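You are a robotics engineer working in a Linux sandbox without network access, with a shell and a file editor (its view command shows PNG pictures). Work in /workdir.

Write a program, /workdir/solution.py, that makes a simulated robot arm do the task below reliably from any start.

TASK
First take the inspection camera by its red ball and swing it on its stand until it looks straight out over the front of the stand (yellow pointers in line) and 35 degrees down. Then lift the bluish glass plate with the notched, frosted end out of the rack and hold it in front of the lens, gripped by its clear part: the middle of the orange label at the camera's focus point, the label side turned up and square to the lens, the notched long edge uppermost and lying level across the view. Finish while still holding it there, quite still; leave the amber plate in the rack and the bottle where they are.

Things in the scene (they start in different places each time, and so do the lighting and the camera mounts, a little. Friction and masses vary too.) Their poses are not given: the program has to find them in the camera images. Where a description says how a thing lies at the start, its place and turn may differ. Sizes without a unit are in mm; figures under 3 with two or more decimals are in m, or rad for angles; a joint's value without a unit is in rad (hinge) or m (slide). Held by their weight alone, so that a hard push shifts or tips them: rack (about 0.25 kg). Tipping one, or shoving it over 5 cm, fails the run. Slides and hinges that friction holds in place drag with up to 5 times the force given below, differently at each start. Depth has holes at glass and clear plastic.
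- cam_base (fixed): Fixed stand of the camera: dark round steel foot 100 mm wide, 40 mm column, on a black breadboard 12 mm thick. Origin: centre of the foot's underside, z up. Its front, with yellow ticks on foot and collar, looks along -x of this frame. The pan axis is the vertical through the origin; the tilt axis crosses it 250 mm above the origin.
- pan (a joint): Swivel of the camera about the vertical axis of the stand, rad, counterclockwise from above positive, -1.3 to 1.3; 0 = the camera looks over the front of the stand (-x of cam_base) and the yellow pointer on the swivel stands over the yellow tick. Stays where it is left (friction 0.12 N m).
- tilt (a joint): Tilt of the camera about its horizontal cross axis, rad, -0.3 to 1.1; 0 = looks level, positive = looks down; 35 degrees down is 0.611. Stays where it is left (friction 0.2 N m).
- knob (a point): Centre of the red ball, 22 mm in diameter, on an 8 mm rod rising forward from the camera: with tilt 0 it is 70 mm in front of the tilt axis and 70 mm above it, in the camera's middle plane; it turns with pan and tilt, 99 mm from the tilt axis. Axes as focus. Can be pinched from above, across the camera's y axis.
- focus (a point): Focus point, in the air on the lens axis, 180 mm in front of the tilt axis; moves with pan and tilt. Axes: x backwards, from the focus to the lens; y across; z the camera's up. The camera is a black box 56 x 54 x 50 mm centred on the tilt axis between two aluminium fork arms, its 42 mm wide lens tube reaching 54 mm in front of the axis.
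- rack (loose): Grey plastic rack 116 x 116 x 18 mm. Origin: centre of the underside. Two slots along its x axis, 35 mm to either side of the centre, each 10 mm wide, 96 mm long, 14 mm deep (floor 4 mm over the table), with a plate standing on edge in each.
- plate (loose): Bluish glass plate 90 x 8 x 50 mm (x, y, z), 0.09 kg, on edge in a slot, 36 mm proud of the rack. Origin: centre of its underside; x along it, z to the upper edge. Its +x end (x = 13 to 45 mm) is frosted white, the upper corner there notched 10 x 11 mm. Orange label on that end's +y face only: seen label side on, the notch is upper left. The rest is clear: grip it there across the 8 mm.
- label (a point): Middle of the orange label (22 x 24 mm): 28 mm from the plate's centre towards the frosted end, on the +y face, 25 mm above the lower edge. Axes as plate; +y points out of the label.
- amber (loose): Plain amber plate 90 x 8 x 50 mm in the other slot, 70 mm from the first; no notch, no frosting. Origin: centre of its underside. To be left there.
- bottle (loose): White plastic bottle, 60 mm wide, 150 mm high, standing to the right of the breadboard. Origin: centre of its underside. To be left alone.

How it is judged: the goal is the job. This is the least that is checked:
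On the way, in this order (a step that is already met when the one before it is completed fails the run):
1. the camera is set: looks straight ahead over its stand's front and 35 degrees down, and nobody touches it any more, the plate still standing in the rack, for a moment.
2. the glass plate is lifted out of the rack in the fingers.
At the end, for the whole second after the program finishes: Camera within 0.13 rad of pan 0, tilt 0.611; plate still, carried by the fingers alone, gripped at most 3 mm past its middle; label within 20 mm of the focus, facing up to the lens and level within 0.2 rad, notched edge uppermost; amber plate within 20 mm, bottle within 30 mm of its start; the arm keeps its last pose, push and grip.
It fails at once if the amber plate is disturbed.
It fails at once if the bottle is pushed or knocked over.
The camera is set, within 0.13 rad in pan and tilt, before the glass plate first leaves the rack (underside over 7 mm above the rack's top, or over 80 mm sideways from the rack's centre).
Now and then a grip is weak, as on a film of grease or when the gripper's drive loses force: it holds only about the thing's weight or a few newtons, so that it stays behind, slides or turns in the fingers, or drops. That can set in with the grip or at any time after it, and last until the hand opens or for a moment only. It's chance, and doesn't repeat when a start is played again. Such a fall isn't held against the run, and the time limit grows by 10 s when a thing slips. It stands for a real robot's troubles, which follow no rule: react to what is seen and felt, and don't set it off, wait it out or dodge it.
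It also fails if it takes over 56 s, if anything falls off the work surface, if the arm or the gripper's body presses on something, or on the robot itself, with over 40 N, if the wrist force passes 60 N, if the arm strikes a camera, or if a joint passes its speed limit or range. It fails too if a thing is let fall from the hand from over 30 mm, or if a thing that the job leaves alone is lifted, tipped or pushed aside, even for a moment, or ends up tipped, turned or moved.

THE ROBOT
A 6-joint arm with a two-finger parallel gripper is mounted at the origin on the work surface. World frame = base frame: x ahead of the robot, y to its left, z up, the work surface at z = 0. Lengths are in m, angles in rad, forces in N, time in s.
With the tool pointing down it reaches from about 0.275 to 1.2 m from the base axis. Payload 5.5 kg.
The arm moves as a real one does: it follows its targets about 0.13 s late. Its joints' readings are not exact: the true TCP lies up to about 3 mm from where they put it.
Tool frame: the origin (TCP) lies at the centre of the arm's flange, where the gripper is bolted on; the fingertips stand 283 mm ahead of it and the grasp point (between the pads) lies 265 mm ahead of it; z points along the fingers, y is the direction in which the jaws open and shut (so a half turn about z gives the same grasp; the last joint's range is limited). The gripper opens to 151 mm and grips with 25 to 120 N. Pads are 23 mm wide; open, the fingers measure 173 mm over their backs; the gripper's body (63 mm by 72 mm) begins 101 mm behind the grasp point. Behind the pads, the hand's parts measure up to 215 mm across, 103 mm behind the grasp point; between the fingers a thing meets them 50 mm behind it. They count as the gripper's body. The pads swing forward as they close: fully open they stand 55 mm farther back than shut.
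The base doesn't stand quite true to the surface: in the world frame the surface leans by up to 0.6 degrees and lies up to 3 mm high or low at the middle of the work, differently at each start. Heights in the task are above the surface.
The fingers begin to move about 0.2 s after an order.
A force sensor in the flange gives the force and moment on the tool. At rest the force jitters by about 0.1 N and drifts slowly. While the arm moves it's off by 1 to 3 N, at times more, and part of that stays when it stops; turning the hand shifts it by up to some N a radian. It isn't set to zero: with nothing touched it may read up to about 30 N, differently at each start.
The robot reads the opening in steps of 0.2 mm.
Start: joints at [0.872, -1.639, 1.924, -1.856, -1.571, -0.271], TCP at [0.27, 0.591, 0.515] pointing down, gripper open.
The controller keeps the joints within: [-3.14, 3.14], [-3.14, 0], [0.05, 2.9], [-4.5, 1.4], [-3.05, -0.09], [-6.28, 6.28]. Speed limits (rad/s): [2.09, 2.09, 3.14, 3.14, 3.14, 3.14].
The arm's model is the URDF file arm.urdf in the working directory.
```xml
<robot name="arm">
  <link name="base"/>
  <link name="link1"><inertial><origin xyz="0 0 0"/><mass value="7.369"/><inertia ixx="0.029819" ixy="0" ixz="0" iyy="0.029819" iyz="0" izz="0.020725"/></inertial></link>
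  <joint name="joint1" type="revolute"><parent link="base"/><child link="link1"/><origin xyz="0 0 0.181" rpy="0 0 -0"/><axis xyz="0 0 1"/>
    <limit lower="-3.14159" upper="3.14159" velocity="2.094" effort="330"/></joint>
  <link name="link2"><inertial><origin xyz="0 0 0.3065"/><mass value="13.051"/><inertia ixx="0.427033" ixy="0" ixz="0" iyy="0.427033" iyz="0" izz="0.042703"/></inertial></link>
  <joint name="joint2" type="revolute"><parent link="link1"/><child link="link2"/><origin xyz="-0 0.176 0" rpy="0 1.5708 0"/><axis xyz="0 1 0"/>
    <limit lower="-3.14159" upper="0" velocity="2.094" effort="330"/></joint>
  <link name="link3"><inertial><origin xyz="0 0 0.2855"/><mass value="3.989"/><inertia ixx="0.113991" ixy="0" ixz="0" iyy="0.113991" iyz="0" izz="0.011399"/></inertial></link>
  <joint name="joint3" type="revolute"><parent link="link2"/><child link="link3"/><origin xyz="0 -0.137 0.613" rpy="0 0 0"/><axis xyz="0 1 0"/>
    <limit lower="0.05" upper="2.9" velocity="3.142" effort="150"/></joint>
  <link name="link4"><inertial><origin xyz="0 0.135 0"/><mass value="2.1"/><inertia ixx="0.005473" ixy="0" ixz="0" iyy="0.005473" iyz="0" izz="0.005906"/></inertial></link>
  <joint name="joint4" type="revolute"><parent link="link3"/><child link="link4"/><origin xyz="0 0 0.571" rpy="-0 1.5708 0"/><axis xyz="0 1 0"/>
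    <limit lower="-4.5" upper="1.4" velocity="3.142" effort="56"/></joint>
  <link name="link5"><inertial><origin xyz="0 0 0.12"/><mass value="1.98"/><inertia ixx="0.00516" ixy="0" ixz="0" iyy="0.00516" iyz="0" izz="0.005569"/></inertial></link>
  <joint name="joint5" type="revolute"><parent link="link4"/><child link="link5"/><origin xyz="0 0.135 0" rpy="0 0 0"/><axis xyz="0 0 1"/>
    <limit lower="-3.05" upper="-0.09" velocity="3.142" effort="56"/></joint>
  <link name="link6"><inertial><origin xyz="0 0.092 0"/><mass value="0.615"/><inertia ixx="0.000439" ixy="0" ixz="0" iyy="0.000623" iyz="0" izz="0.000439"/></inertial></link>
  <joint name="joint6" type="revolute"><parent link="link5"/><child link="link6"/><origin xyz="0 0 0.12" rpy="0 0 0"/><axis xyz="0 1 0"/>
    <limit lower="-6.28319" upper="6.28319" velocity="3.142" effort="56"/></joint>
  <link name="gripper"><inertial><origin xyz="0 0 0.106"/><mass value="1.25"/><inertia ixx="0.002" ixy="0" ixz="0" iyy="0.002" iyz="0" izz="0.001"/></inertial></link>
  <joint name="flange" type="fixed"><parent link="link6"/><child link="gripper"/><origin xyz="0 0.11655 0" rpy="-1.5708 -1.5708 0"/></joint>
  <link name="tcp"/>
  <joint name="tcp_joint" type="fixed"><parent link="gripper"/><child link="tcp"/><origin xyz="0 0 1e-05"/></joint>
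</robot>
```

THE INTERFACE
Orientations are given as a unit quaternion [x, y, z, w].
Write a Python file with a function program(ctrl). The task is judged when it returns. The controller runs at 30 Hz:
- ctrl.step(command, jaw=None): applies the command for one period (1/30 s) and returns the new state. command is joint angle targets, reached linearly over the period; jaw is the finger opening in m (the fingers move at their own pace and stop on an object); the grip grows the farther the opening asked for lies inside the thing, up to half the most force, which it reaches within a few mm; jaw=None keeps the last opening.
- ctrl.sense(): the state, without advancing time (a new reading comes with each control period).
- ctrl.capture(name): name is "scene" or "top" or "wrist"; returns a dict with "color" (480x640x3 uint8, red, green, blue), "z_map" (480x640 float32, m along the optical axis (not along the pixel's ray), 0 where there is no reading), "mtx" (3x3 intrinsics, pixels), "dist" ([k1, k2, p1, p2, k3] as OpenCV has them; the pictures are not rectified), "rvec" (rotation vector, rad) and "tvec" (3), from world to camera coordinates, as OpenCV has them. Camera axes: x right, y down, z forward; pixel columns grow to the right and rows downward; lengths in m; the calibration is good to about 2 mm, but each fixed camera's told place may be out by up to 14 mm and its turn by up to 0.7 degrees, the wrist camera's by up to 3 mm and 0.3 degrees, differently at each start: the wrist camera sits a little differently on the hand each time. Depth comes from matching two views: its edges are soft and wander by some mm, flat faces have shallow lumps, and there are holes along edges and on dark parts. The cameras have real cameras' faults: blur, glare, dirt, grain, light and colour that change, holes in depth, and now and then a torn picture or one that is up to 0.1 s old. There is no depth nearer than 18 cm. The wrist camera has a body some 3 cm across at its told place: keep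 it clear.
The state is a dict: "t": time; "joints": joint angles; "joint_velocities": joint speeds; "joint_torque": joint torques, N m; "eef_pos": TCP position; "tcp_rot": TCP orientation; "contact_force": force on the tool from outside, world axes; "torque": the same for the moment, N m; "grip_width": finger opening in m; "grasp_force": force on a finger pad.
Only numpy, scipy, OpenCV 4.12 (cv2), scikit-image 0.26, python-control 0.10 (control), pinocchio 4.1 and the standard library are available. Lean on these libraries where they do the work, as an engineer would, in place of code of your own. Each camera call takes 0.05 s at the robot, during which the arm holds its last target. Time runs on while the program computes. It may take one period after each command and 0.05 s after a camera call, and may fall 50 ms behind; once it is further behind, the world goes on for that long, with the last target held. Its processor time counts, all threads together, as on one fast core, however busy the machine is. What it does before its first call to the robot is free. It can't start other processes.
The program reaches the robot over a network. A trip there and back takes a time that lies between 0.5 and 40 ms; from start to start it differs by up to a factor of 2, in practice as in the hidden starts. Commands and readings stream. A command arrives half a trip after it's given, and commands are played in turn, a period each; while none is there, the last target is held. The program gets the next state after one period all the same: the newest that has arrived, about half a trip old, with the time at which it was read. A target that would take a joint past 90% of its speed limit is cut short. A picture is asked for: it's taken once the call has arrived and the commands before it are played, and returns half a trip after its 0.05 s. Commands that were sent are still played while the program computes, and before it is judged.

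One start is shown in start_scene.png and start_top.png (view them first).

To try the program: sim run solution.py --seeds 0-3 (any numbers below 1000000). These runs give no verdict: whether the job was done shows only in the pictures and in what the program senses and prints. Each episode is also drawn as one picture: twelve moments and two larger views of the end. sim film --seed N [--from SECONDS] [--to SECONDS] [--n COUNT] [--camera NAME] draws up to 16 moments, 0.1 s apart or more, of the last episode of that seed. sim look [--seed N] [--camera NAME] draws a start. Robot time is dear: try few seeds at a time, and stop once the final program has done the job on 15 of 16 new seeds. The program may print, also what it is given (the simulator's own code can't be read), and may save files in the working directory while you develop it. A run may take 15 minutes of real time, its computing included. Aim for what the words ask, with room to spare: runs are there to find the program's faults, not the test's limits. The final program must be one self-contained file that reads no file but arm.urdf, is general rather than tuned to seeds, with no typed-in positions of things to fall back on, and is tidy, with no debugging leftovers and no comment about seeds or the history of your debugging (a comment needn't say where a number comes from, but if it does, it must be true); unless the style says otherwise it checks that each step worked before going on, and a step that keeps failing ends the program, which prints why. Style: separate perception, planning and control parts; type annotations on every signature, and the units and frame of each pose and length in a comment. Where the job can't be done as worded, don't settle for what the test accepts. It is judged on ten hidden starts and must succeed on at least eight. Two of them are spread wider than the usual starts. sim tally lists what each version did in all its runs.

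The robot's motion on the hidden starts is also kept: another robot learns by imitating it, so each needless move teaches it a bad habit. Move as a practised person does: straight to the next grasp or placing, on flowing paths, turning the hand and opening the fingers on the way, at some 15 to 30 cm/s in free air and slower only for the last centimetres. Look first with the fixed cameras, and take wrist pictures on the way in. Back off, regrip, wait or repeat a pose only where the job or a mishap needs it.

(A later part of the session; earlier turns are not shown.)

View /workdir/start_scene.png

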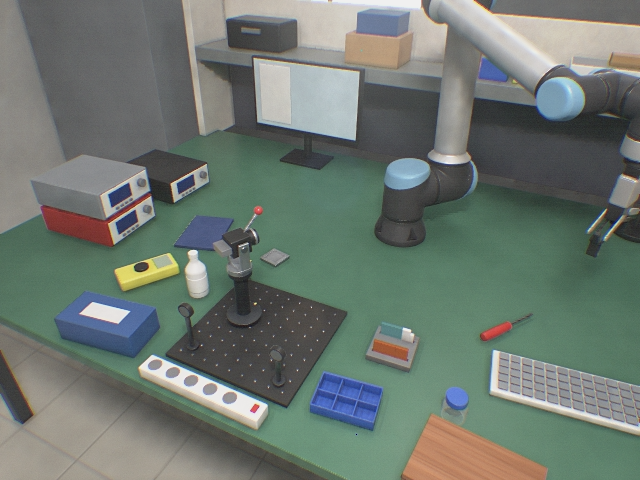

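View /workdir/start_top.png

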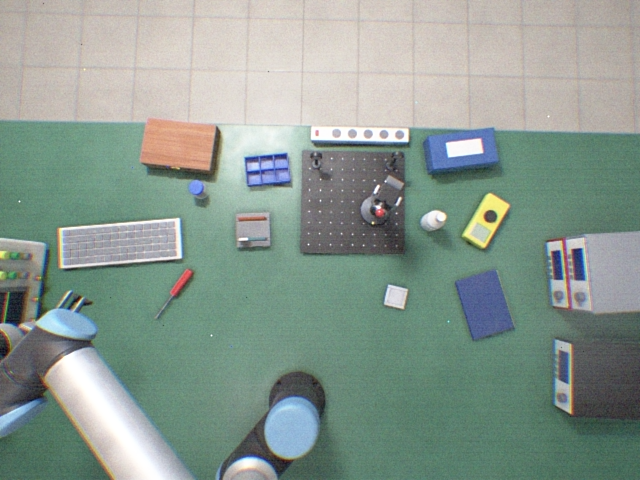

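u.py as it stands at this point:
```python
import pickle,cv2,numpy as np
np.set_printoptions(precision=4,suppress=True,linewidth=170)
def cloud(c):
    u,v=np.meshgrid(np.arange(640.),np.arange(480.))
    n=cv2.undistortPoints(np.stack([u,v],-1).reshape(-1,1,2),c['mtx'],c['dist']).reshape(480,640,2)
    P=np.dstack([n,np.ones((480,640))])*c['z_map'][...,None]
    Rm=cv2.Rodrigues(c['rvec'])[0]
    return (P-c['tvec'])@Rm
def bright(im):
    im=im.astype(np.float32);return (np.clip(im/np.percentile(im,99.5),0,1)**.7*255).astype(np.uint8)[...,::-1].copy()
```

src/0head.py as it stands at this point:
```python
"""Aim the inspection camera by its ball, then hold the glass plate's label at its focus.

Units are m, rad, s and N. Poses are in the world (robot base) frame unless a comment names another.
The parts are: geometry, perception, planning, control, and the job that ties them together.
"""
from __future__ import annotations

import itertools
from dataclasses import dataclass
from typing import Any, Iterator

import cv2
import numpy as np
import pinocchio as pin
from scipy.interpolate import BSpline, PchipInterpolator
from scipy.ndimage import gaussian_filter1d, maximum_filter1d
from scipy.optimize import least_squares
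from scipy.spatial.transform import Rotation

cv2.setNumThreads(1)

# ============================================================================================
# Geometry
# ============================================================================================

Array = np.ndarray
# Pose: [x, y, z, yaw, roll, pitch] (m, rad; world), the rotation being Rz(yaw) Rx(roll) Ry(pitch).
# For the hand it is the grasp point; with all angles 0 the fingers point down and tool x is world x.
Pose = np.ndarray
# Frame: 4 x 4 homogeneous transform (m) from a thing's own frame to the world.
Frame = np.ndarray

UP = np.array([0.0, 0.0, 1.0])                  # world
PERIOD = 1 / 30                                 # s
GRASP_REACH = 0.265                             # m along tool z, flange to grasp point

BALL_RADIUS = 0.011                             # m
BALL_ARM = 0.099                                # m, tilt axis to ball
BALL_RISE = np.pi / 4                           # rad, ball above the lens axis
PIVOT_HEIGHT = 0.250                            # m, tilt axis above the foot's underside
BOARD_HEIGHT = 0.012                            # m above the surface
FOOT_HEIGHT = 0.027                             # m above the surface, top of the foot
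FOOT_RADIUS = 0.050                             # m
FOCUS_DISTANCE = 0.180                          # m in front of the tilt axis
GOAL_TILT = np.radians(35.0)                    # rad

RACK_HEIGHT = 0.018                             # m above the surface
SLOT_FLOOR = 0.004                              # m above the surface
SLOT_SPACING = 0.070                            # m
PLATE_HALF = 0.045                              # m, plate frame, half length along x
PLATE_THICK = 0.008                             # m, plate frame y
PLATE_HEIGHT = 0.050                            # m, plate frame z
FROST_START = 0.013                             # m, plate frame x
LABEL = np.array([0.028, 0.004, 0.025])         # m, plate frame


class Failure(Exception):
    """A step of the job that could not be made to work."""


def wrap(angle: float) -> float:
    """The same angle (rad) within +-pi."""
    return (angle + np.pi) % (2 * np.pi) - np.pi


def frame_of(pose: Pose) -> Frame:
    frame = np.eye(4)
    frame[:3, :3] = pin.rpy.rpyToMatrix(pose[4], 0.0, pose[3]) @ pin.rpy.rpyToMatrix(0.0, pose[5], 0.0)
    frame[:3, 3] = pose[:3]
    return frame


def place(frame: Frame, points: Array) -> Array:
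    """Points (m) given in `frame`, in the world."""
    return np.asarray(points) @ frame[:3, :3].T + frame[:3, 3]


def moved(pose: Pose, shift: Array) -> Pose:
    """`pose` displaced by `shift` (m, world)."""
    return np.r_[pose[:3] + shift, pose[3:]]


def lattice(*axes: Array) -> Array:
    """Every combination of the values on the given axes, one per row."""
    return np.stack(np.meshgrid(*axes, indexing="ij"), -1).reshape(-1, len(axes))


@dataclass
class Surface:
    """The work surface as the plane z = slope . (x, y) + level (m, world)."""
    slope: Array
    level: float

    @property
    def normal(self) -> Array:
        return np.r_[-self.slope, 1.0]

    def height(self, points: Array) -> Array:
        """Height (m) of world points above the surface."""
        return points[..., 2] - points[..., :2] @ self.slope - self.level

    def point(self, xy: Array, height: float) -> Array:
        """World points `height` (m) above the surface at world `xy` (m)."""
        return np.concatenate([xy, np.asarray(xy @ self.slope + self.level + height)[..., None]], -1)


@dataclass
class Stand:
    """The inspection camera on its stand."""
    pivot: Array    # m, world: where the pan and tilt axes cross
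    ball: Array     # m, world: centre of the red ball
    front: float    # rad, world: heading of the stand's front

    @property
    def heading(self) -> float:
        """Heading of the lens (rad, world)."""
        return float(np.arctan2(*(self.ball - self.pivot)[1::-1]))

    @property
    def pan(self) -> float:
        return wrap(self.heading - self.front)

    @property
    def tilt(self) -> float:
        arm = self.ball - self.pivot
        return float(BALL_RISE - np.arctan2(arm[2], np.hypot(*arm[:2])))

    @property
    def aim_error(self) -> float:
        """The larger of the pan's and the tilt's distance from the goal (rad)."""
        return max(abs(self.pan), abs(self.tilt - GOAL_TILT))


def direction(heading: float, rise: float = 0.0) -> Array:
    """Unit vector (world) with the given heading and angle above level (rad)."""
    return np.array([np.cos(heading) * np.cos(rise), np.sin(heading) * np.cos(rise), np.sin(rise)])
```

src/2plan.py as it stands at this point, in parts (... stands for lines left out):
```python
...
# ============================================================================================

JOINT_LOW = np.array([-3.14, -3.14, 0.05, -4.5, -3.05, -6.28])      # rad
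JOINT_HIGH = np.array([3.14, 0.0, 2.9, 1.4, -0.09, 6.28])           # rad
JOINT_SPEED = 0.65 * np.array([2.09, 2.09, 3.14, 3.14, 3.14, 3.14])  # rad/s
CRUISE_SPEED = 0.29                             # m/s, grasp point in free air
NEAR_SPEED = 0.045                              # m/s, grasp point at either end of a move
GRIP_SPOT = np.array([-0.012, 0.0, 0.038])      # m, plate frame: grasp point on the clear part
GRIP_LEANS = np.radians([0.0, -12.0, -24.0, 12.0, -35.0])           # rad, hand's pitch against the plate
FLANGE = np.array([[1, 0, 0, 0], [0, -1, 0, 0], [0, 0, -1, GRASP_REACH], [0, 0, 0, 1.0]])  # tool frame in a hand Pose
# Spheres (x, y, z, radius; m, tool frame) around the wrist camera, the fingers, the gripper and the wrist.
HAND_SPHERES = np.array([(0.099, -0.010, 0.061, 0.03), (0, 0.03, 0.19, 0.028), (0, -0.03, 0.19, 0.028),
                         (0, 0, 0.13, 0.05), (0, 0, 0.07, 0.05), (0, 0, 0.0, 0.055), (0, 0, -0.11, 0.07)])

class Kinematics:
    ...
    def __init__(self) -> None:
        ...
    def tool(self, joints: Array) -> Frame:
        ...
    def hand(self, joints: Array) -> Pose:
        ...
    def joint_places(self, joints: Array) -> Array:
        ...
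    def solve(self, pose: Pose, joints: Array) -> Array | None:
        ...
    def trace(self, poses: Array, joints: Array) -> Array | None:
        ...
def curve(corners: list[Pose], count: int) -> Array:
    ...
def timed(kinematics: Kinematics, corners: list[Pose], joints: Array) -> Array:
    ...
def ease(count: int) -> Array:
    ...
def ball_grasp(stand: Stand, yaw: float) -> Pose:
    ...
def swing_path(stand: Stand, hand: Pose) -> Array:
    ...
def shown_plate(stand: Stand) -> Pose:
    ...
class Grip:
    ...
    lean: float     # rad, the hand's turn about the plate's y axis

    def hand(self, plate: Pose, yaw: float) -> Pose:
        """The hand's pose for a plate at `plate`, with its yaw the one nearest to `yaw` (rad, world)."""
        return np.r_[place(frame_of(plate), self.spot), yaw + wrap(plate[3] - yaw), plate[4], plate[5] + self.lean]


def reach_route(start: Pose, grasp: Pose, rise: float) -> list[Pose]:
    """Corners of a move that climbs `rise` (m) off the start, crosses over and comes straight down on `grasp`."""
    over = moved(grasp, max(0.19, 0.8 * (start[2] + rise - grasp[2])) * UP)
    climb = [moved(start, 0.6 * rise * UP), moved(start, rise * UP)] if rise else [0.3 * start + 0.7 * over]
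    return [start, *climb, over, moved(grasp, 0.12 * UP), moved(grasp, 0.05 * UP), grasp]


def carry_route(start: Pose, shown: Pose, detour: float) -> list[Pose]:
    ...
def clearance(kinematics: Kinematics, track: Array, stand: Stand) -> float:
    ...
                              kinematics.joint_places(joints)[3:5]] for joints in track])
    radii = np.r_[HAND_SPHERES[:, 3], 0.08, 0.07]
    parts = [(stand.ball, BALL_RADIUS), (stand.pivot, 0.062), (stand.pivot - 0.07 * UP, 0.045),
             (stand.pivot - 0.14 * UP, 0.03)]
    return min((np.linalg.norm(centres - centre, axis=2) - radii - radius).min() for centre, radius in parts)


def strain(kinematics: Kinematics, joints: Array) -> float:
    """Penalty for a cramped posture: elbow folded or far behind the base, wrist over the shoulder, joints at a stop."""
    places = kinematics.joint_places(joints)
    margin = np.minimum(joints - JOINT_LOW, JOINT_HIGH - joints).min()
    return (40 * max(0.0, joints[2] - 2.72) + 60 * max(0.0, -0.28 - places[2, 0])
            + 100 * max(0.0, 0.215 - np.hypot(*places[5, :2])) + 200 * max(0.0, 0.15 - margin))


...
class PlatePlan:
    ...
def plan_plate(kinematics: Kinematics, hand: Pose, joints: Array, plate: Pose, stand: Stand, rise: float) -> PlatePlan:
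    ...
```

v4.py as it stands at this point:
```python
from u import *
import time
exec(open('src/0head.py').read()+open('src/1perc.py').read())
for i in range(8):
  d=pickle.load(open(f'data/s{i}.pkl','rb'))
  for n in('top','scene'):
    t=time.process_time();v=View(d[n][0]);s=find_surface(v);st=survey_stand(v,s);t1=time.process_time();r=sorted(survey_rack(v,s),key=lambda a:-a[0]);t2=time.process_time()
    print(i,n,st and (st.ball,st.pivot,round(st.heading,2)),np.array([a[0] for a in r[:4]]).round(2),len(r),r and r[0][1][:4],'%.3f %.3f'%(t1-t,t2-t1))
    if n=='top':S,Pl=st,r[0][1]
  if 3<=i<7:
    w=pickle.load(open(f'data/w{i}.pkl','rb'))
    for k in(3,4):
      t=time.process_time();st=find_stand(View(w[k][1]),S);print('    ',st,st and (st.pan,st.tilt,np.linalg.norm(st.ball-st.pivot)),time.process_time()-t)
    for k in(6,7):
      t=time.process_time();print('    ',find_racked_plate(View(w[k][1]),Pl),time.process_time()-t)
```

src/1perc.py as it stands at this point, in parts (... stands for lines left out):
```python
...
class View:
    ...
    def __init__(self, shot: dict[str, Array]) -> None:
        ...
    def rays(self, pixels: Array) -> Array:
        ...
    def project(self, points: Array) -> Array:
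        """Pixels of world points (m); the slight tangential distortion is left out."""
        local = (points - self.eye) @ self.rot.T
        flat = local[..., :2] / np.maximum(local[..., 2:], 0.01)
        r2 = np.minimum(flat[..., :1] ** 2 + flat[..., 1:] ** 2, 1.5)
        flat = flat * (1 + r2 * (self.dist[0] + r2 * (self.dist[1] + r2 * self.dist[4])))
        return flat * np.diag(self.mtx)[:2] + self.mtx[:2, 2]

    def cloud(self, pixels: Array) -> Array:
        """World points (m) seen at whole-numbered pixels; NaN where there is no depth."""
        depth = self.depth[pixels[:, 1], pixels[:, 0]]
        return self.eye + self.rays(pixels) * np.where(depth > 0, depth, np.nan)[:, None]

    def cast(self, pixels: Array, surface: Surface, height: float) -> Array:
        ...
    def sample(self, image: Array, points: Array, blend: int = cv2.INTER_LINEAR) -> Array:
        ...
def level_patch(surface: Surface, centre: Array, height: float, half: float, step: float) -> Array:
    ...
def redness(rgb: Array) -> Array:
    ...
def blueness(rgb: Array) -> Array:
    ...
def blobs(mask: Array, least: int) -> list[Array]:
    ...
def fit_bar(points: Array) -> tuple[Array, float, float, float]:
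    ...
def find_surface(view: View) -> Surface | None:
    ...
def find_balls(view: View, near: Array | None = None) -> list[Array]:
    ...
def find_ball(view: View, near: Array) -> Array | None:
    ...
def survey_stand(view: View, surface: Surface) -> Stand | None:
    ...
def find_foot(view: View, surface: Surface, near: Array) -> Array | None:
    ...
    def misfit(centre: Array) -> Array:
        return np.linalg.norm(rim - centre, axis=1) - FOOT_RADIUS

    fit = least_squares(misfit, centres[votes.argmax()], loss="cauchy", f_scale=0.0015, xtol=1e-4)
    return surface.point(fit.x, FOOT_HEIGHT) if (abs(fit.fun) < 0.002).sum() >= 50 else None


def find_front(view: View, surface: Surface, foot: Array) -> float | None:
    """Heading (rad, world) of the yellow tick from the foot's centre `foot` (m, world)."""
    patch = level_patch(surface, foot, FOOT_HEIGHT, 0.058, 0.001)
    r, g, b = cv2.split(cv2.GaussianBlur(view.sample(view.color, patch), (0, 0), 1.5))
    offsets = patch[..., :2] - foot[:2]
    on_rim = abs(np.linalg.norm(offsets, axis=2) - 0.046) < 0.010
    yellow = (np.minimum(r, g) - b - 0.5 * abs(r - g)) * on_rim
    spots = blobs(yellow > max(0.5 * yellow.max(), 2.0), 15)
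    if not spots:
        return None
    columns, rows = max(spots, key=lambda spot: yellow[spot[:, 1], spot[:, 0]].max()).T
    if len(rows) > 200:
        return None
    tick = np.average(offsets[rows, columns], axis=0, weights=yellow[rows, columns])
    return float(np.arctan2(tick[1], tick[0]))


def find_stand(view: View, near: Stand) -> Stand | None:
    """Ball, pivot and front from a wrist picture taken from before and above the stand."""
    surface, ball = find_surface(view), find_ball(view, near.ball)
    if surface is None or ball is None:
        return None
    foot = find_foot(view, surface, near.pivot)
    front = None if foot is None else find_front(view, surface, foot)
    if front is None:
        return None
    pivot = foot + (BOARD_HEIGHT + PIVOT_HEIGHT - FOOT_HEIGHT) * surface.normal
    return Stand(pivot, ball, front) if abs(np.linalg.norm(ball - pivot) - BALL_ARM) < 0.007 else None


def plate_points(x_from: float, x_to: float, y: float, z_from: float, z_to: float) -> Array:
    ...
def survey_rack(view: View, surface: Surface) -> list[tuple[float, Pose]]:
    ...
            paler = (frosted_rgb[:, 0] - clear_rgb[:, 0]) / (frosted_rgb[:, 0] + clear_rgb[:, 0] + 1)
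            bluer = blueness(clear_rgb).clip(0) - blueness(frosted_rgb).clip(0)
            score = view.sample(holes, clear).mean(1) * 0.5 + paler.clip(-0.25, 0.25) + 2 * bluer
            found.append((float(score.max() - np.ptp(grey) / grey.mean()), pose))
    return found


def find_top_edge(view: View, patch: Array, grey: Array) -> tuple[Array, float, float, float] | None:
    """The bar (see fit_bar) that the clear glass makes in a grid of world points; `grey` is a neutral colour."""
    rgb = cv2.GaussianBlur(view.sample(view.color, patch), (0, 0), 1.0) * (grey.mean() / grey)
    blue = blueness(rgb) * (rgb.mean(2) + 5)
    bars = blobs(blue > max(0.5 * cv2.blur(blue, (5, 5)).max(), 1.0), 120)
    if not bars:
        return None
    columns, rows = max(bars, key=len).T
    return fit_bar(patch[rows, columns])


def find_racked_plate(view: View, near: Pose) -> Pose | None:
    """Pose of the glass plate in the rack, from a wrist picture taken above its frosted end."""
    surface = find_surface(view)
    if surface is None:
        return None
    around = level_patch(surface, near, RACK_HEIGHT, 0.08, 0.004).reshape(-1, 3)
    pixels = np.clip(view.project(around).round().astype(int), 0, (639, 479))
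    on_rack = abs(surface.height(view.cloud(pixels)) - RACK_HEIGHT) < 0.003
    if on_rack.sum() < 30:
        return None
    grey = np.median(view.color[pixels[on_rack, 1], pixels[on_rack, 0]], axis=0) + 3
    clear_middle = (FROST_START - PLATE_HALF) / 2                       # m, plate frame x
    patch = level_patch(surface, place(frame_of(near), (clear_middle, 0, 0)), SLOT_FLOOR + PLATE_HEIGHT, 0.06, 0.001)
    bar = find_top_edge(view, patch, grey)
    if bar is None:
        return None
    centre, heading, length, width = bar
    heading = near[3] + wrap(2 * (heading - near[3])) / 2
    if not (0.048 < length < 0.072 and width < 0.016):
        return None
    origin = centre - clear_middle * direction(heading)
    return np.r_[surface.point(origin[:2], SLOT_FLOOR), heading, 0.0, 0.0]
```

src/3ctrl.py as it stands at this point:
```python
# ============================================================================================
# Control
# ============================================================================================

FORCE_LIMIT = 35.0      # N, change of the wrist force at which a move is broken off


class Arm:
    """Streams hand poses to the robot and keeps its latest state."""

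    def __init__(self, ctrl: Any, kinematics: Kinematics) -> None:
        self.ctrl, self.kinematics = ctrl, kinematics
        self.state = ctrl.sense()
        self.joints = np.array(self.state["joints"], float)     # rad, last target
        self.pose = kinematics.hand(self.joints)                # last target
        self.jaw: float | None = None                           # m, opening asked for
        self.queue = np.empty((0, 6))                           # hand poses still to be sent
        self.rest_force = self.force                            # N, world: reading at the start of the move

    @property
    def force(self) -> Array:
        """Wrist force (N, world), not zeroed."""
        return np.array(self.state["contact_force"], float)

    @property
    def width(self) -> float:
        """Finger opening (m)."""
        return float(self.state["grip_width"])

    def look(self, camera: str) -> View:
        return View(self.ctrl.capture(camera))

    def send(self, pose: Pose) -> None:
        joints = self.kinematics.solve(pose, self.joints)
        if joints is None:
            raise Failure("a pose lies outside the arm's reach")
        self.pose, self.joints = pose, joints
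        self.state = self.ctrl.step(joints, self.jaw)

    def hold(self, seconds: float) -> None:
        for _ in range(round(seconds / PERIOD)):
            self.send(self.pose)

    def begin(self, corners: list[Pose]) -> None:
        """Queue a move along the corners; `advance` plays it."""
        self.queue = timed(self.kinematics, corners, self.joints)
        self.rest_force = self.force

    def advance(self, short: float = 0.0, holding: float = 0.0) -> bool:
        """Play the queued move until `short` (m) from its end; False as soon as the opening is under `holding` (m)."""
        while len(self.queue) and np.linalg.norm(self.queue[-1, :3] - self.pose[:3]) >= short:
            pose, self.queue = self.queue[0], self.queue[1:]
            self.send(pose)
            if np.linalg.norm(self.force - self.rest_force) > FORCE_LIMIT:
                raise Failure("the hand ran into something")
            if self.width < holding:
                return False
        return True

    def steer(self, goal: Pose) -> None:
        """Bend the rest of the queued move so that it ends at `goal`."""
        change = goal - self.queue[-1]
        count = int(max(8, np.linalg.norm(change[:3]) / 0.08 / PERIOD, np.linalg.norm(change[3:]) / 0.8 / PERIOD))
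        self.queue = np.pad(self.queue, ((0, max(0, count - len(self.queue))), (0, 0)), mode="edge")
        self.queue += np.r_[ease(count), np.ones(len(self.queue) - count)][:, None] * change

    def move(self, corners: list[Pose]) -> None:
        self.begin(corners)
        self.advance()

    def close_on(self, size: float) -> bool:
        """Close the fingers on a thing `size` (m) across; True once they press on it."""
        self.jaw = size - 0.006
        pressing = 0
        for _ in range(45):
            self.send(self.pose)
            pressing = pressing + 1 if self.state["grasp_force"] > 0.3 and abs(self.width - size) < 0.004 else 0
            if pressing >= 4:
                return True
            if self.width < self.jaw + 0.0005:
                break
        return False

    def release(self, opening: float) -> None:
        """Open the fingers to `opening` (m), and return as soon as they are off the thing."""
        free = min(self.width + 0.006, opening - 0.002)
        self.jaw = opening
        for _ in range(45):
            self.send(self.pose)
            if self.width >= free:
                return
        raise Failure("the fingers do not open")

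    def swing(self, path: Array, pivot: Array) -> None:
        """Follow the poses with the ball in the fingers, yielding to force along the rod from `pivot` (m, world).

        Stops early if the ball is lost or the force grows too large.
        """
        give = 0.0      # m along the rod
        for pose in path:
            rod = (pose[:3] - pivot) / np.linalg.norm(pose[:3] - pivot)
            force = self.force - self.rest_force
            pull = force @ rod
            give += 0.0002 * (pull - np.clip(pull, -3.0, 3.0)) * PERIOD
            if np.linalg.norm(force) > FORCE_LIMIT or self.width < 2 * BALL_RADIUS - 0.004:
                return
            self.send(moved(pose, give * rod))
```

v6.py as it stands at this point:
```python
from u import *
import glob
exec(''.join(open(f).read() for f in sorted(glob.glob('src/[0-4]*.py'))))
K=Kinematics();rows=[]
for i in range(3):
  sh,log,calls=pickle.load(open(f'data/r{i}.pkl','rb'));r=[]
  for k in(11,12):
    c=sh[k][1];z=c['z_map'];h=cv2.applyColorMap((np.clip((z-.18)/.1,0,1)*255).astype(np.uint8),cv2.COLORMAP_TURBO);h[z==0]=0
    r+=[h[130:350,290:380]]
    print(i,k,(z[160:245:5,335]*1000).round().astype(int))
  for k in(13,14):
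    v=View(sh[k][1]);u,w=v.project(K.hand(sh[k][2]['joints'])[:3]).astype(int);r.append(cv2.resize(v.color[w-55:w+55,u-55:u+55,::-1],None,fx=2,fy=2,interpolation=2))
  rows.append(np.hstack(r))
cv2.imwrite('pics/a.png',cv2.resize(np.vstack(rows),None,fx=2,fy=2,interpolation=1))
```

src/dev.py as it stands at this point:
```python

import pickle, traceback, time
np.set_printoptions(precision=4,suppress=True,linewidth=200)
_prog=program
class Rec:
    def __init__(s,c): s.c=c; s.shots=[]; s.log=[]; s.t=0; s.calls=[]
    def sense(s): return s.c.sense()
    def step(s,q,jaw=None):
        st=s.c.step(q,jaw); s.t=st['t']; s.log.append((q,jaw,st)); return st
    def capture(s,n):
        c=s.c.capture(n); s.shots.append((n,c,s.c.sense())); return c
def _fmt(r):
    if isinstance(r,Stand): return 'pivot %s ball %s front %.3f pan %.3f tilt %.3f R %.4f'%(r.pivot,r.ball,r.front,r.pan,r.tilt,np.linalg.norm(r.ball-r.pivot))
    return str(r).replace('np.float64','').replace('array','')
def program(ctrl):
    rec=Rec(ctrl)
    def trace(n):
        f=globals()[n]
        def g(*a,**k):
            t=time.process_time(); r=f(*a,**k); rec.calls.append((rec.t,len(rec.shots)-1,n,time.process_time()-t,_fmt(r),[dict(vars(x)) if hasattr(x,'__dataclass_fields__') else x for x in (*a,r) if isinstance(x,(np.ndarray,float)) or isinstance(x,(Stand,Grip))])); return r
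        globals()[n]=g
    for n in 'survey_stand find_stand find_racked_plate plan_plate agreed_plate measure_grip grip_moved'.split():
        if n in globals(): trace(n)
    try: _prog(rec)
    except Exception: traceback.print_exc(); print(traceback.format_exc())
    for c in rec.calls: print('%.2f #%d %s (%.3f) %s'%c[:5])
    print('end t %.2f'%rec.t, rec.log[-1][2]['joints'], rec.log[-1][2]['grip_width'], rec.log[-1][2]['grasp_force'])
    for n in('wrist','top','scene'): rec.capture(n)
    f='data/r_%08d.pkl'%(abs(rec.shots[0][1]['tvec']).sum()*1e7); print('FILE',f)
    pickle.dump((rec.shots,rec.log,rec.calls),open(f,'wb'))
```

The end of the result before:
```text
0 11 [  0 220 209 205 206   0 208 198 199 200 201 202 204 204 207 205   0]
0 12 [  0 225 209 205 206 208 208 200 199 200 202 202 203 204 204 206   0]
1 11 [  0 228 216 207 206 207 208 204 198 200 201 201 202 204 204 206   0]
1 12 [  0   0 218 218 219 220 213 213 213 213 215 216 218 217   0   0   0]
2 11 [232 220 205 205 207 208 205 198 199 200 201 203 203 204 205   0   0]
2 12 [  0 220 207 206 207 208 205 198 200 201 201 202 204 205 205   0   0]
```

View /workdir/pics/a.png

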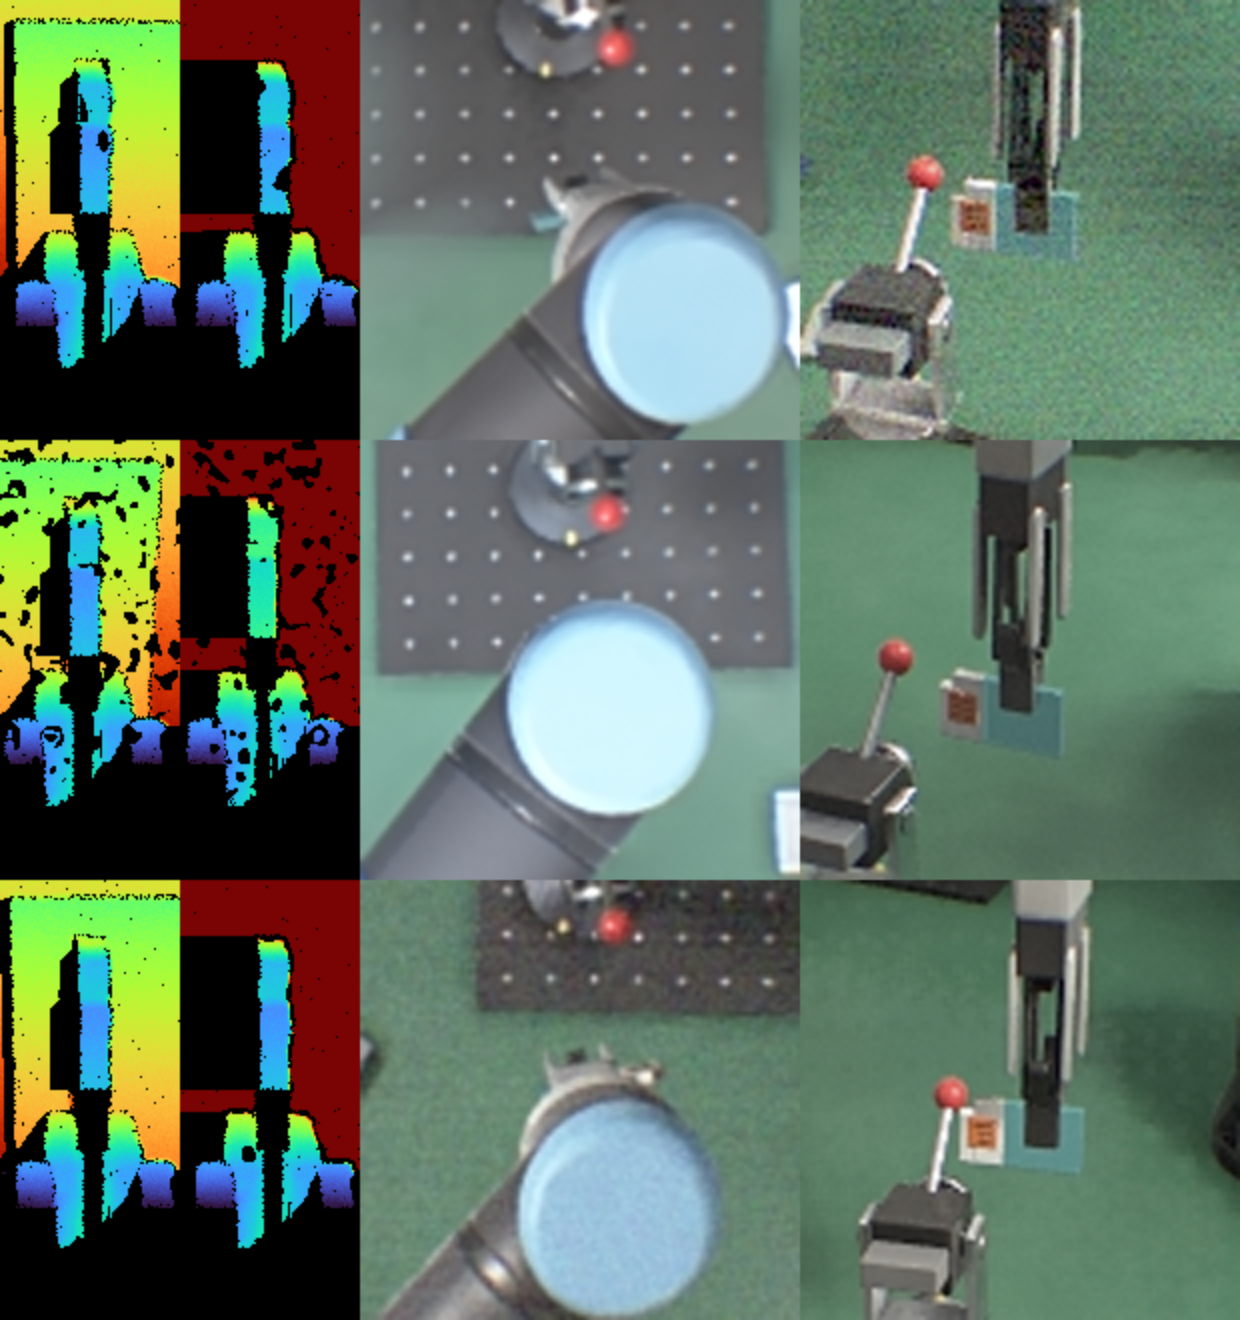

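```bash
cd /workdir; cat > ed.py <<'E'
def ed(p,*pairs):
    s=open('src/'+p).read()
    for a,b in zip(pairs[::2],pairs[1::2]):
        if isinstance(a,tuple):
            i=s.index(a[0]);j=s.index(a[1],i) if a[1] else len(s);s=s[:i]+b+s[j:]
        else:
            assert s.count(a)==1,(s.count(a),a);s=s.replace(a,b)
    open('src/'+p,'w').write(s)
E
python3 - <<'E'
from ed import ed
s=open('src/2plan.py').read();grip=s[s.index('@dataclass\nclass Grip'):s.index('def reach_route')]
ed('2plan.py',grip,'','[-0.012, 0.0, 0.038]','[-0.010, 0.0, 0.037]',
'''def strain(''','''def is_free(kinematics: Kinematics, corners: list[Pose], joints: Array, stand: Stand) -> bool:
    """Whether a route stays in reach and clear of the stand."""
    track = kinematics.trace(curve(corners, 25), joints)
    return track is not None and clearance(kinematics, track, stand) > 0.005 and strain(kinematics, track[-1]) < 10


def strain(''')
open('src/0head.py','a').write(grip.rstrip()+'''

    def slip(self, other: Grip) -> float:
        """About how far (m) the plate's ends lie from where they do in the other grip."""
        return float(np.linalg.norm(self.spot - other.spot) + PLATE_HALF * abs(self.lean - other.lean))


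''')
ed('1perc.py',
'''foot: Array) -> float | None:
    """Heading (rad, world) of the yellow tick from the foot's centre `foot` (m, world)."""''',
'''foot: Array, heading: float) -> float | None:
    """Heading (rad, world) of the yellow tick from `foot` (m, world), within the pan's range of the lens's `heading`."""''',
'''    on_rim = abs(np.linalg.norm(offsets, axis=2) - 0.046) < 0.010
''','''    on_rim = (abs(np.linalg.norm(offsets, axis=2) - 0.046) < 0.010) & (offsets @ direction(heading)[:2] > 0.003)
''',
'find_front(view, surface, foot)','find_front(view, surface, foot, np.arctan2(*(ball - foot)[1::-1]))',
'''def find_top_edge(''','''def agreed_plate(candidates: list[list[tuple[float, Pose]]], least: float) -> Pose | None:
    """The plate pose with the highest score summed over the cameras' lists, if that reaches `least`."""
    def total(pose: Pose) -> float:
        return sum(max((score for score, other in listed
                        if np.linalg.norm(other[:2] - pose[:2]) < 0.06 and abs(wrap(other[3] - pose[3])) < 0.35),
                       default=0.0) for listed in candidates)

    best = max((pose for listed in candidates for score, pose in listed if score > 0.3), key=total, default=None)
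    return best if best is not None and total(best) >= least else None


def find_top_edge(''',
'''    heading = near[3] + wrap(2 * (heading - near[3])) / 2
    if not (0.048 < length < 0.072 and width < 0.016):
        return None
''','''    if not (0.050 < length < 0.070 and width < 0.016):
        return None

    def frosted(towards: float) -> int:
        """How many points past that end of the clear glass have depth at the height of the top edge."""
        beyond = centre + np.arange(0.031, 0.050, 0.001)[:, None] * direction(towards)
        return int((surface.height(view.cloud(view.pixels(beyond))) > SLOT_FLOOR + PLATE_HEIGHT - 0.015).sum())

    heading = near[3] + wrap(2 * (heading - near[3])) / 2
    if frosted(heading) == 0 and frosted(heading + np.pi) > 8:
        heading += np.pi
''',
'np.clip(view.project(around).round().astype(int), 0, (639, 479))','view.pixels(around)',
'''    def cloud(''','''    def pixels(self, points: Array) -> Array:
        """The whole-numbered pixels nearest to world points (m)."""
        return np.clip(self.project(points).round().astype(int), 0, (639, 479))

    def cloud(''',
)
open('src/1perc.py','a').write('''def measure_grip(view: View, near: Grip) -> Grip | None:
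    """How the plate sits in the fingers, from a wrist view whose "world" is the hand's Pose frame.

    The camera sees the plate edge on: depth gives the frosted end's outline, colour the clear part's two ends.
    """
    bearings = np.arange(-0.05, 0.80, 0.002)        # rad from the hand's -z towards its -x
    fan = view.eye * (1, 0, 1) - 0.215 * np.c_[np.sin(bearings), np.zeros(len(bearings)), np.cos(bearings)]
    strip = fan[:, None] + np.outer(np.linspace(-0.001, 0.001, 5), (0, 1, 0))
    rgb = np.median(view.sample(view.color, strip), axis=1)
    points = view.cloud(view.pixels(strip.reshape(-1, 3))).reshape(strip.shape)
    close = np.linalg.norm(points, axis=2) < 0.085
    if close.sum() < 40:
        return None
    grey = np.percentile(rgb[close.any(1)], 75, axis=0) + 3
    rgb = gaussian_filter1d(rgb, 1.0, axis=0) * grey.mean() / grey
    blue = blueness(rgb) * (rgb.mean(1) + 5)
    glass = binary_closing(blue > max(0.4 * np.percentile(blue, 88), 1.0), np.ones(25))
    runs = blobs(glass[:, None], 12)
    if not runs:
        return None
    first, last = runs[0][:, 1].min(), runs[-1][:, 1].max()
    frost = points[:first][close[:first]][::2, ::2]                     # m, hand frame (x, z)
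    if len(frost) < 20:
        return None
    # Both in m, plate frame (x, z).
    outline = np.array([(FROST_START, PLATE_HEIGHT), (0.035, PLATE_HEIGHT), (0.035, 0.039), (PLATE_HALF, 0.039),
                        (PLATE_HALF, 0.0)])
    corners = np.array([(FROST_START, PLATE_HEIGHT), (-PLATE_HALF, PLATE_HEIGHT), (-PLATE_HALF, 0.0)])
    edges = np.diff(outline, axis=0)

    def misfit(grip: Array) -> Array:
        """Distances (mm) between what is seen and the plate held at `grip`: spot x, z (mm), lean (rad)."""
        spot, cos, sin = grip[:2] / 1000, np.cos(grip[2]), np.sin(grip[2])
        turn = np.array([[cos, sin], [-sin, cos]])
        offsets = (frost @ turn.T + spot)[:, None] - outline[:-1]
        share = ((offsets * edges).sum(2) / (edges ** 2).sum(1)).clip(0, 1)
        gaps = 1000 * np.linalg.norm(offsets - share[..., None] * edges, axis=2).min(1)
        seen_at = np.arctan2(*(view.eye[::2] - (corners - spot) @ turn).T)
        ends = 215 * np.array([seen_at[0] - bearings[first], seen_at[1:].max() - bearings[last]])
        return np.r_[gaps, np.repeat(ends, len(gaps) // 3)]

    fits = []
    for turned in (0.0, -0.4, -0.8, 0.4):
        fits.append(least_squares(misfit, np.r_[1000 * near.spot[::2], near.lean + turned], loss="soft_l1",
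                                  x_scale=(1, 1, 0.03), ftol=1e-3, max_nfev=20))
        if fits[-1].cost < 0.25 * len(fits[-1].fun):
            break
    fit = min(fits, key=lambda candidate: candidate.cost)
    return Grip(np.array([fit.x[0], 0.0, fit.x[1]]) / 1000, fit.x[2]) if fit.cost < 0.8 * len(fit.fun) else None


''')
ed('0head.py','gaussian_filter1d, maximum_filter1d','binary_closing, gaussian_filter1d','Any, Iterator','Any, Callable')
ed('3ctrl.py',
'''broken off
''','''broken off
FIRM_GRIP = 20.0        # N on a pad
SQUEEZE = 0.006         # m, how far inside a thing the opening is asked for
''',
'''at the start of the move
''','''at the start of the move
        view, hand = View(ctrl.capture("wrist")), frame_of(self.pose)
        self.camera_rot = view.rot @ hand[:3, :3]               # hand frame to wrist camera
        self.camera_eye = place(np.linalg.inv(hand), view.eye)  # m, hand frame, as told
        self.camera_shift = np.zeros(3)                         # m, hand frame, true place less told place
''',
('    def look(','    def send('),'''    @property
    def firm(self) -> bool:
        """Whether the fingers press hard on something."""
        return self.state["grasp_force"] > FIRM_GRIP

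    @property
    def empty(self) -> bool:
        """Whether the fingers have met nothing on their way to the opening asked for."""
        return self.width < self.jaw + 0.0005 and self.state["grasp_force"] < 1.0

    @property
    def to_go(self) -> float:
        """Distance (m) to the end of the queued move."""
        return float(np.linalg.norm(self.queue[-1, :3] - self.pose[:3])) if len(self.queue) else 0.0

    def look(self, camera: str) -> View:
        view = View(self.ctrl.capture(camera))
        if camera == "wrist":
            view.eye = view.eye + frame_of(self.pose)[:3, :3] @ self.camera_shift
        return view

    def look_in_hand(self) -> View:
        """A wrist picture whose camera is placed in the hand's frame."""
        view = self.look("wrist")
        view.rot, view.eye = self.camera_rot, self.camera_eye + self.camera_shift
        return view

    def centre_camera(self, pinched: Array) -> None:
        """Correct the wrist camera's sideways place, given where it sees (m, world) a thing midway between the pads."""
        self.camera_shift[1] -= place(np.linalg.inv(frame_of(self.pose)), pinched)[1]
        self.camera_shift = self.camera_shift.clip(-0.004, 0.004)

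''',
('    def advance(','    def move('),'''    def advance(self, until: Callable[[], bool] = lambda: False) -> None:
        """Play the queued move to its end, or until the condition holds."""
        while len(self.queue) and not until():
            self.tick()
            if np.linalg.norm(self.force - self.rest_force) > FORCE_LIMIT:
                raise Failure("the hand ran into something")
            self.rest_force += 0.05 * (self.force - self.rest_force)    # the reading wanders as the hand turns

    def steer(self, goal: Pose) -> None:
        """Bend the rest of the queued move so that it ends at `goal`."""
        queue = self.queue if len(self.queue) else self.pose[None]
        change = goal - queue[-1]
        count = int(max(7, np.linalg.norm(change[:3]) / 0.08 / PERIOD, np.linalg.norm(change[3:]) / 0.6 / PERIOD))
        queue = np.pad(queue, ((0, max(0, count - len(queue))), (0, 0)), mode="edge")
        self.queue = queue + np.r_[ease(count), np.ones(len(queue) - count)][:, None] * change

''',
'''    def hold(''','''    def tick(self) -> None:
        """Send the next queued pose, or the last one again."""
        self.send(self.queue[0] if len(self.queue) else self.pose)
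        self.queue = self.queue[1:]

    def hold(''',
('    def close_on(','    def release('),'''    def lower(self, depth: float) -> float:
        """Go slowly down by `depth` (m) or until something bears the hand; returns the part (m) not travelled."""
        self.hold(0.15)
        unloaded = self.force[2]
        while depth > 0 and self.force[2] - unloaded < 4.0:
            self.send(moved(self.pose, -0.0007 * UP))
            depth -= 0.0007
        return depth

    def close_on(self, size: float) -> bool:
        """Close softly on a thing `size` (m) across while the queued move ends; True if the grip is firm."""
        while self.jaw > size - SQUEEZE or len(self.queue):
            self.jaw = max(size - SQUEEZE, self.jaw - (0.005 if self.jaw > size + 0.008 else 0.0015))
            self.tick()
        self.hold(0.27)
        for _ in range(8):
            if self.firm:
                return True
            self.tick()
        return False

''',
'''self.width + 0.006''','''self.width + 0.012''',
'Stops early if the ball is lost or','Stops early if the grip fails or',
'self.width < 2 * BALL_RADIUS - 0.004','not self.firm',
)
E
cat > src/4job.py <<'E'
# ============================================================================================
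# The job
# ============================================================================================

TRIES = 4
BALL_OPENING = 0.055        # m
PLATE_OPENING = 0.040       # m
AIM_TOLERANCE = 0.06        # rad
SLIP_TOLERANCE = 0.004      # m, see Grip.slip


def survey(arm: Arm) -> tuple[Stand, Pose]:
    """Rough stand and racked plate from the fixed cameras. At first both cameras must agree on the plate."""
    for least_score in (1.25, 1.25, 0.65, 0.65):
        views = [arm.look(camera) for camera in ("top", "scene")]
        seen = [(view, surface) for view in views if (surface := find_surface(view))]
        stand = next(filter(None, (survey_stand(*pair) for pair in seen)), None)
        plate = agreed_plate([survey_rack(*pair) for pair in seen], least_score)
        if stand and plate is not None:
            return stand, plate
    raise Failure("the fixed cameras do not show the stand and the glass plate")


def measure_stand(arm: Arm, near: Stand) -> Stand:
    """The stand from the wrist camera; only the ball is measured anew if the foot is not made out."""
    for _ in range(TRIES):
        view = arm.look("wrist")
        stand = find_stand(view, near)
        if stand and abs(wrap(stand.front - near.front)) < 0.15:
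            return stand
        if (ball := find_ball(view, near.ball)) is not None:
            return Stand(near.pivot, ball, near.front)
    raise Failure("the wrist camera does not show the red ball")


def reach_ball(arm: Arm, stand: Stand) -> Stand:
    """Bring the open fingers round the ball, measuring the stand on the way in."""
    arm.jaw = BALL_OPENING
    arm.begin(reach_route(arm.pose, ball_grasp(stand, arm.pose[3]), 0.0))
    fronts: list[float] = []
    for distance in (0.10, 0.05, 0.04, 0.035, 0.03, 0.03):
        arm.advance(lambda: arm.to_go < distance)
        view = arm.look("wrist")
        seen = find_stand(view, stand)
        if seen is None and (ball := find_ball(view, stand.ball)) is not None:
            stand = Stand(stand.pivot + ball - stand.ball, ball, stand.front)
        stand = seen or stand
        arm.steer(ball_grasp(stand, arm.pose[3]))
        if seen and any(abs(wrap(seen.front - front)) < 0.1 for front in fronts):
            arm.advance()
            return stand
        fronts += [seen.front] if seen else []
    raise Failure("the wrist camera does not show the stand's foot and its yellow tick")


def aim_camera(arm: Arm, stand: Stand) -> Stand:
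    """Swing the camera to its goal and let go of it; returns the stand as it is left."""
    stand = reach_ball(arm, stand)
    for _ in range(TRIES + 1):
        stand = measure_stand(arm, stand)
        arm.steer(ball_grasp(stand, arm.pose[3]))
        arm.rest_force = arm.force
        if arm.close_on(2 * BALL_RADIUS):
            arm.swing(swing_path(stand, arm.pose), stand.pivot)
            arm.jaw = PLATE_OPENING
            arm.hold(0.07)      # the arm settles while the fingers have yet to start opening
            ball = find_ball(arm.look("wrist"), arm.pose[:3])
            if ball is not None and arm.firm:
                arm.centre_camera(ball)
        arm.release(PLATE_OPENING)
        stand = measure_stand(arm, Stand(stand.pivot, arm.pose[:3], stand.front))
        if stand.aim_error < AIM_TOLERANCE:
            return stand
        print(f"camera at pan {stand.pan:.2f}, tilt {stand.tilt:.2f} rad: taking the ball again")
        arm.move([arm.pose, ball_grasp(stand, arm.pose[3])])
    raise Failure("the camera does not follow the hand to its goal")


def reach_plate(arm: Arm, stand: Stand, plate: Pose, rise: float) -> tuple[PlatePlan, Pose]:
    """Climb `rise` (m) and bring the open fingers round the plate, measuring it on the way in."""
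    for _ in range(TRIES):
        plan = plan_plate(arm.kinematics, arm.pose, arm.joints, plate, stand, rise)
        arm.begin(reach_route(arm.pose, plan.grip.hand(plate, plan.pick_yaw), rise))
        for distance in (0.12, 0.06, 0.05, 0.045, 0.045):
            arm.advance(lambda: arm.to_go < distance)
            seen = find_racked_plate(arm.look("wrist"), plate)
            if seen is None:
                continue
            plate = seen
            if abs(wrap(plate[3] - plan.pick_yaw)) > 0.5:
                break
            arm.steer(plan.grip.hand(plate, plan.pick_yaw))
            if distance < 0.1:
                arm.advance()
                return plan, plate
        else:
            break
        rise = 0.03
    raise Failure("the wrist camera does not show the glass plate in the rack")


def check_grip(arm: Arm, near: Grip) -> Grip | None:
    """The plate's place in the fingers; None if it is not there."""
    for _ in range(TRIES):
        if arm.empty:
            return None
        if grip := measure_grip(arm.look_in_hand(), near):
            return grip
        arm.hold(PERIOD)
    raise Failure("the wrist camera does not show how the plate sits in the fingers")


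def put_back(arm: Arm, stand: Stand, plate: Pose, plan: PlatePlan, grip: Grip) -> None:
    """Stand a badly held plate where it was taken from."""
    above = moved(plate, 0.018 * UP)
    if np.linalg.norm(grip.hand(plate, plan.pick_yaw)[:2] - arm.pose[:2]) > 0.05:
        route = carry_route(grip.hand(above, plan.pick_yaw), arm.pose, plan.detour)[::-1]
        if not is_free(arm.kinematics, route, arm.joints, stand):
            raise Failure("the plate has slipped so far that it can be neither shown nor put back")
        arm.begin(route)
        arm.advance(lambda: arm.empty or arm.to_go < 0.04)
    for _ in range(TRIES):
        arm.hold(0.1)
        if (grip := check_grip(arm, grip)) is None:
            return
        seated = grip.hand(plate, plan.pick_yaw)
        height = np.clip(arm.pose[2] - seated[2], 0.0, 0.018)
        arm.move([arm.pose, moved(seated, max(height, arm.pose[2] - seated[2]) * UP), moved(seated, height * UP)])
        if arm.lower(height) < 0.006:
            return
        arm.move([arm.pose, moved(arm.pose, 0.008 * UP)])
    raise Failure("the plate does not go back into its slot")


def hold_at_focus(arm: Arm, stand: Stand, grip: Grip) -> tuple[bool, Grip | None]:
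    """Make up for any slip at the focus. Returns whether the plate now rests there, and the grip as last seen."""
    for _ in range(TRIES):
        arm.hold(0.1)
        seen = check_grip(arm, grip)
        if seen is None or seen.spot[0] > 0.0 or seen.spot[2] > PLATE_HEIGHT + 0.010:
            return False, seen
        if seen.slip(grip) < SLIP_TOLERANCE and arm.firm:
            return True, seen
        route = [arm.pose, seen.hand(shown_plate(stand), arm.pose[3])]
        if not arm.firm or not is_free(arm.kinematics, route, arm.joints, stand):
            return False, seen
        print("the plate has moved in the fingers: bringing the label back to the focus")
        arm.move(route)
        grip = seen
    return False, grip


def carry_plate(arm: Arm, stand: Stand, plate: Pose, plan: PlatePlan) -> bool:
    """Lift the gripped plate to the focus. False if it was lost on the way or had to be put back."""
    taken = measure_grip(arm.look_in_hand(), plan.grip) or plan.grip
    start = arm.pose
    arm.begin(carry_route(start, taken.hand(shown_plate(stand), plan.show_yaw), plan.detour))
    arm.advance(lambda: not arm.firm or arm.pose[2] > start[2] + 0.02)
    grip = check_grip(arm, taken)
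    if grip and arm.firm and grip.slip(taken) < SLIP_TOLERANCE:
        arm.advance(lambda: arm.empty or not arm.firm and np.linalg.norm(arm.pose[:2] - start[:2]) < 0.02)
        if not len(arm.queue):
            shown, grip = hold_at_focus(arm, stand, taken)
            if shown:
                return True
    if grip and not arm.empty:
        put_back(arm, stand, plate, plan, grip)
    return False


def show_plate(arm: Arm, stand: Stand, plate: Pose) -> None:
    """Fetch the glass plate and hold it before the lens, gripping it anew after a slip."""
    plan, plate = reach_plate(arm, stand, plate, 0.09)
    for _ in range(TRIES):
        seen = find_racked_plate(arm.look("wrist"), plate)
        plate = plate if seen is None else seen
        arm.steer(plan.grip.hand(plate, plan.pick_yaw))
        if arm.close_on(PLATE_THICK) and carry_plate(arm, stand, plate, plan):
            return
        print("the grip on the plate failed: taking it again")
        arm.release(PLATE_OPENING)
        seen = find_racked_plate(arm.look("wrist"), plate)
        if seen is None:
            raise Failure("the plate has fallen")
        plate = seen
        arm.move([arm.pose, plan.grip.hand(plate, plan.pick_yaw)])
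    raise Failure("the plate keeps slipping from the fingers")


def program(ctrl: Any) -> None:
    arm = Arm(ctrl, Kinematics())
    try:
        stand, plate = survey(arm)
        stand = aim_camera(arm, stand)
        show_plate(arm, stand, plate)
        print("done: the label is held at the focus")
    except Failure as failure:
        print(f"stopped: {failure}")
E
cat > v7.py <<'E'
from u import *
import glob,time
exec(''.join(open(f).read() for f in sorted(glob.glob('src/[0-4]*.py'))))
K=Kinematics()
for i in range(3):
  sh,log,calls=pickle.load(open(f'data/r{i}.pkl','rb'))
  for k in(11,12,15):
    v=View(sh[k][1]);H=frame_of(K.hand(sh[k][2]['joints']));v.rot=v.rot@H[:3,:3];v.eye=place(np.linalg.inv(H),v.eye)
    t=time.process_time();print(i,k,measure_grip(v,Grip(GRIP_SPOT,0)),time.process_time()-t)
E
python3 v7.py; sed -i "s/rec.shots\[0\]/rec.shots[1]/" src/dev.py
```

```text
0 11 None 0.03251453500000001
0 12 Grip(spot=array([-0.0124,  0.    ,  0.0394]), lean=np.float64(0.01485749958830078)) 0.0077240240000000515
0 15 Grip(spot=array([-0.0124,  0.    ,  0.0388]), lean=np.float64(0.006576619179878556)) 0.007462244999999923
1 11 None 0.03070808700000005
1 12 None 0.01879401599999997
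1 15 None 0.021184064000000058
2 11 None 0.027919787999999945
2 12 Grip(spot=array([-0.0137,  0.    ,  0.0388]), lean=np.float64(-0.0036043990825082844)) 0.0073430939999998834
2 15 Grip(spot=array([-0.0137,  0.    ,  0.0393]), lean=np.float64(0.005506997926783634)) 0.008275602999999965
```

```bash
cd /workdir; python3 - <<'E'
from u import *
sh,log,calls=pickle.load(open(f'data/r1.pkl','rb'))
for k in(11,12):print(sh[k][1]['color'][70:400:8,334].T)
E
```

```text
[[ 2  2  2  3  3  3  3  0  0  9 13  9  0 38 46 37 38 48 48 47 48 17  2  3  2  1  2  3  0  4  2  1  2  0  4  1  2  2  0  0  0  0]
 [14 14 14 15 14 15 14  8  4 13 14 11  0 40 47 37 38 49 49 48 49 22 16 16 15 14 16 17 15 18 16 17 17 13 16 14 15 15 12 14 12  0]
 [ 7  7  8  8  8  8  8  3  0 13 15 12  0 38 46 37 38 49 49 47 48 23 16 17 16 16 17 18 17 20 18 17 18  6  9  7  7  7  5  6  6  0]]
[[ 0  0  0  0  2  2  4  3  4  3  5 13 15 61 52 28 54 52 55 49 11 12  9 11  0  0  0  0  6 11 11  8  9 11  7  7  7  7  0  0 14  0]
 [ 7  8  7 11 13 13 15 15 15 15 17 18 20 63 54 30 55 54 55 50 26 31 27 27  3  0  0  1 14 26 31 25 24 25 22 22 22 22  2  0 16  0]
 [ 3  4  2  4  7  7  9  8  9  8 11 15 17 63 55 30 55 55 56 51 26 33 28 29  4  0  0  0 13 26 33 20 17 16 14 15 14 13  0  0 18  0]]
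```

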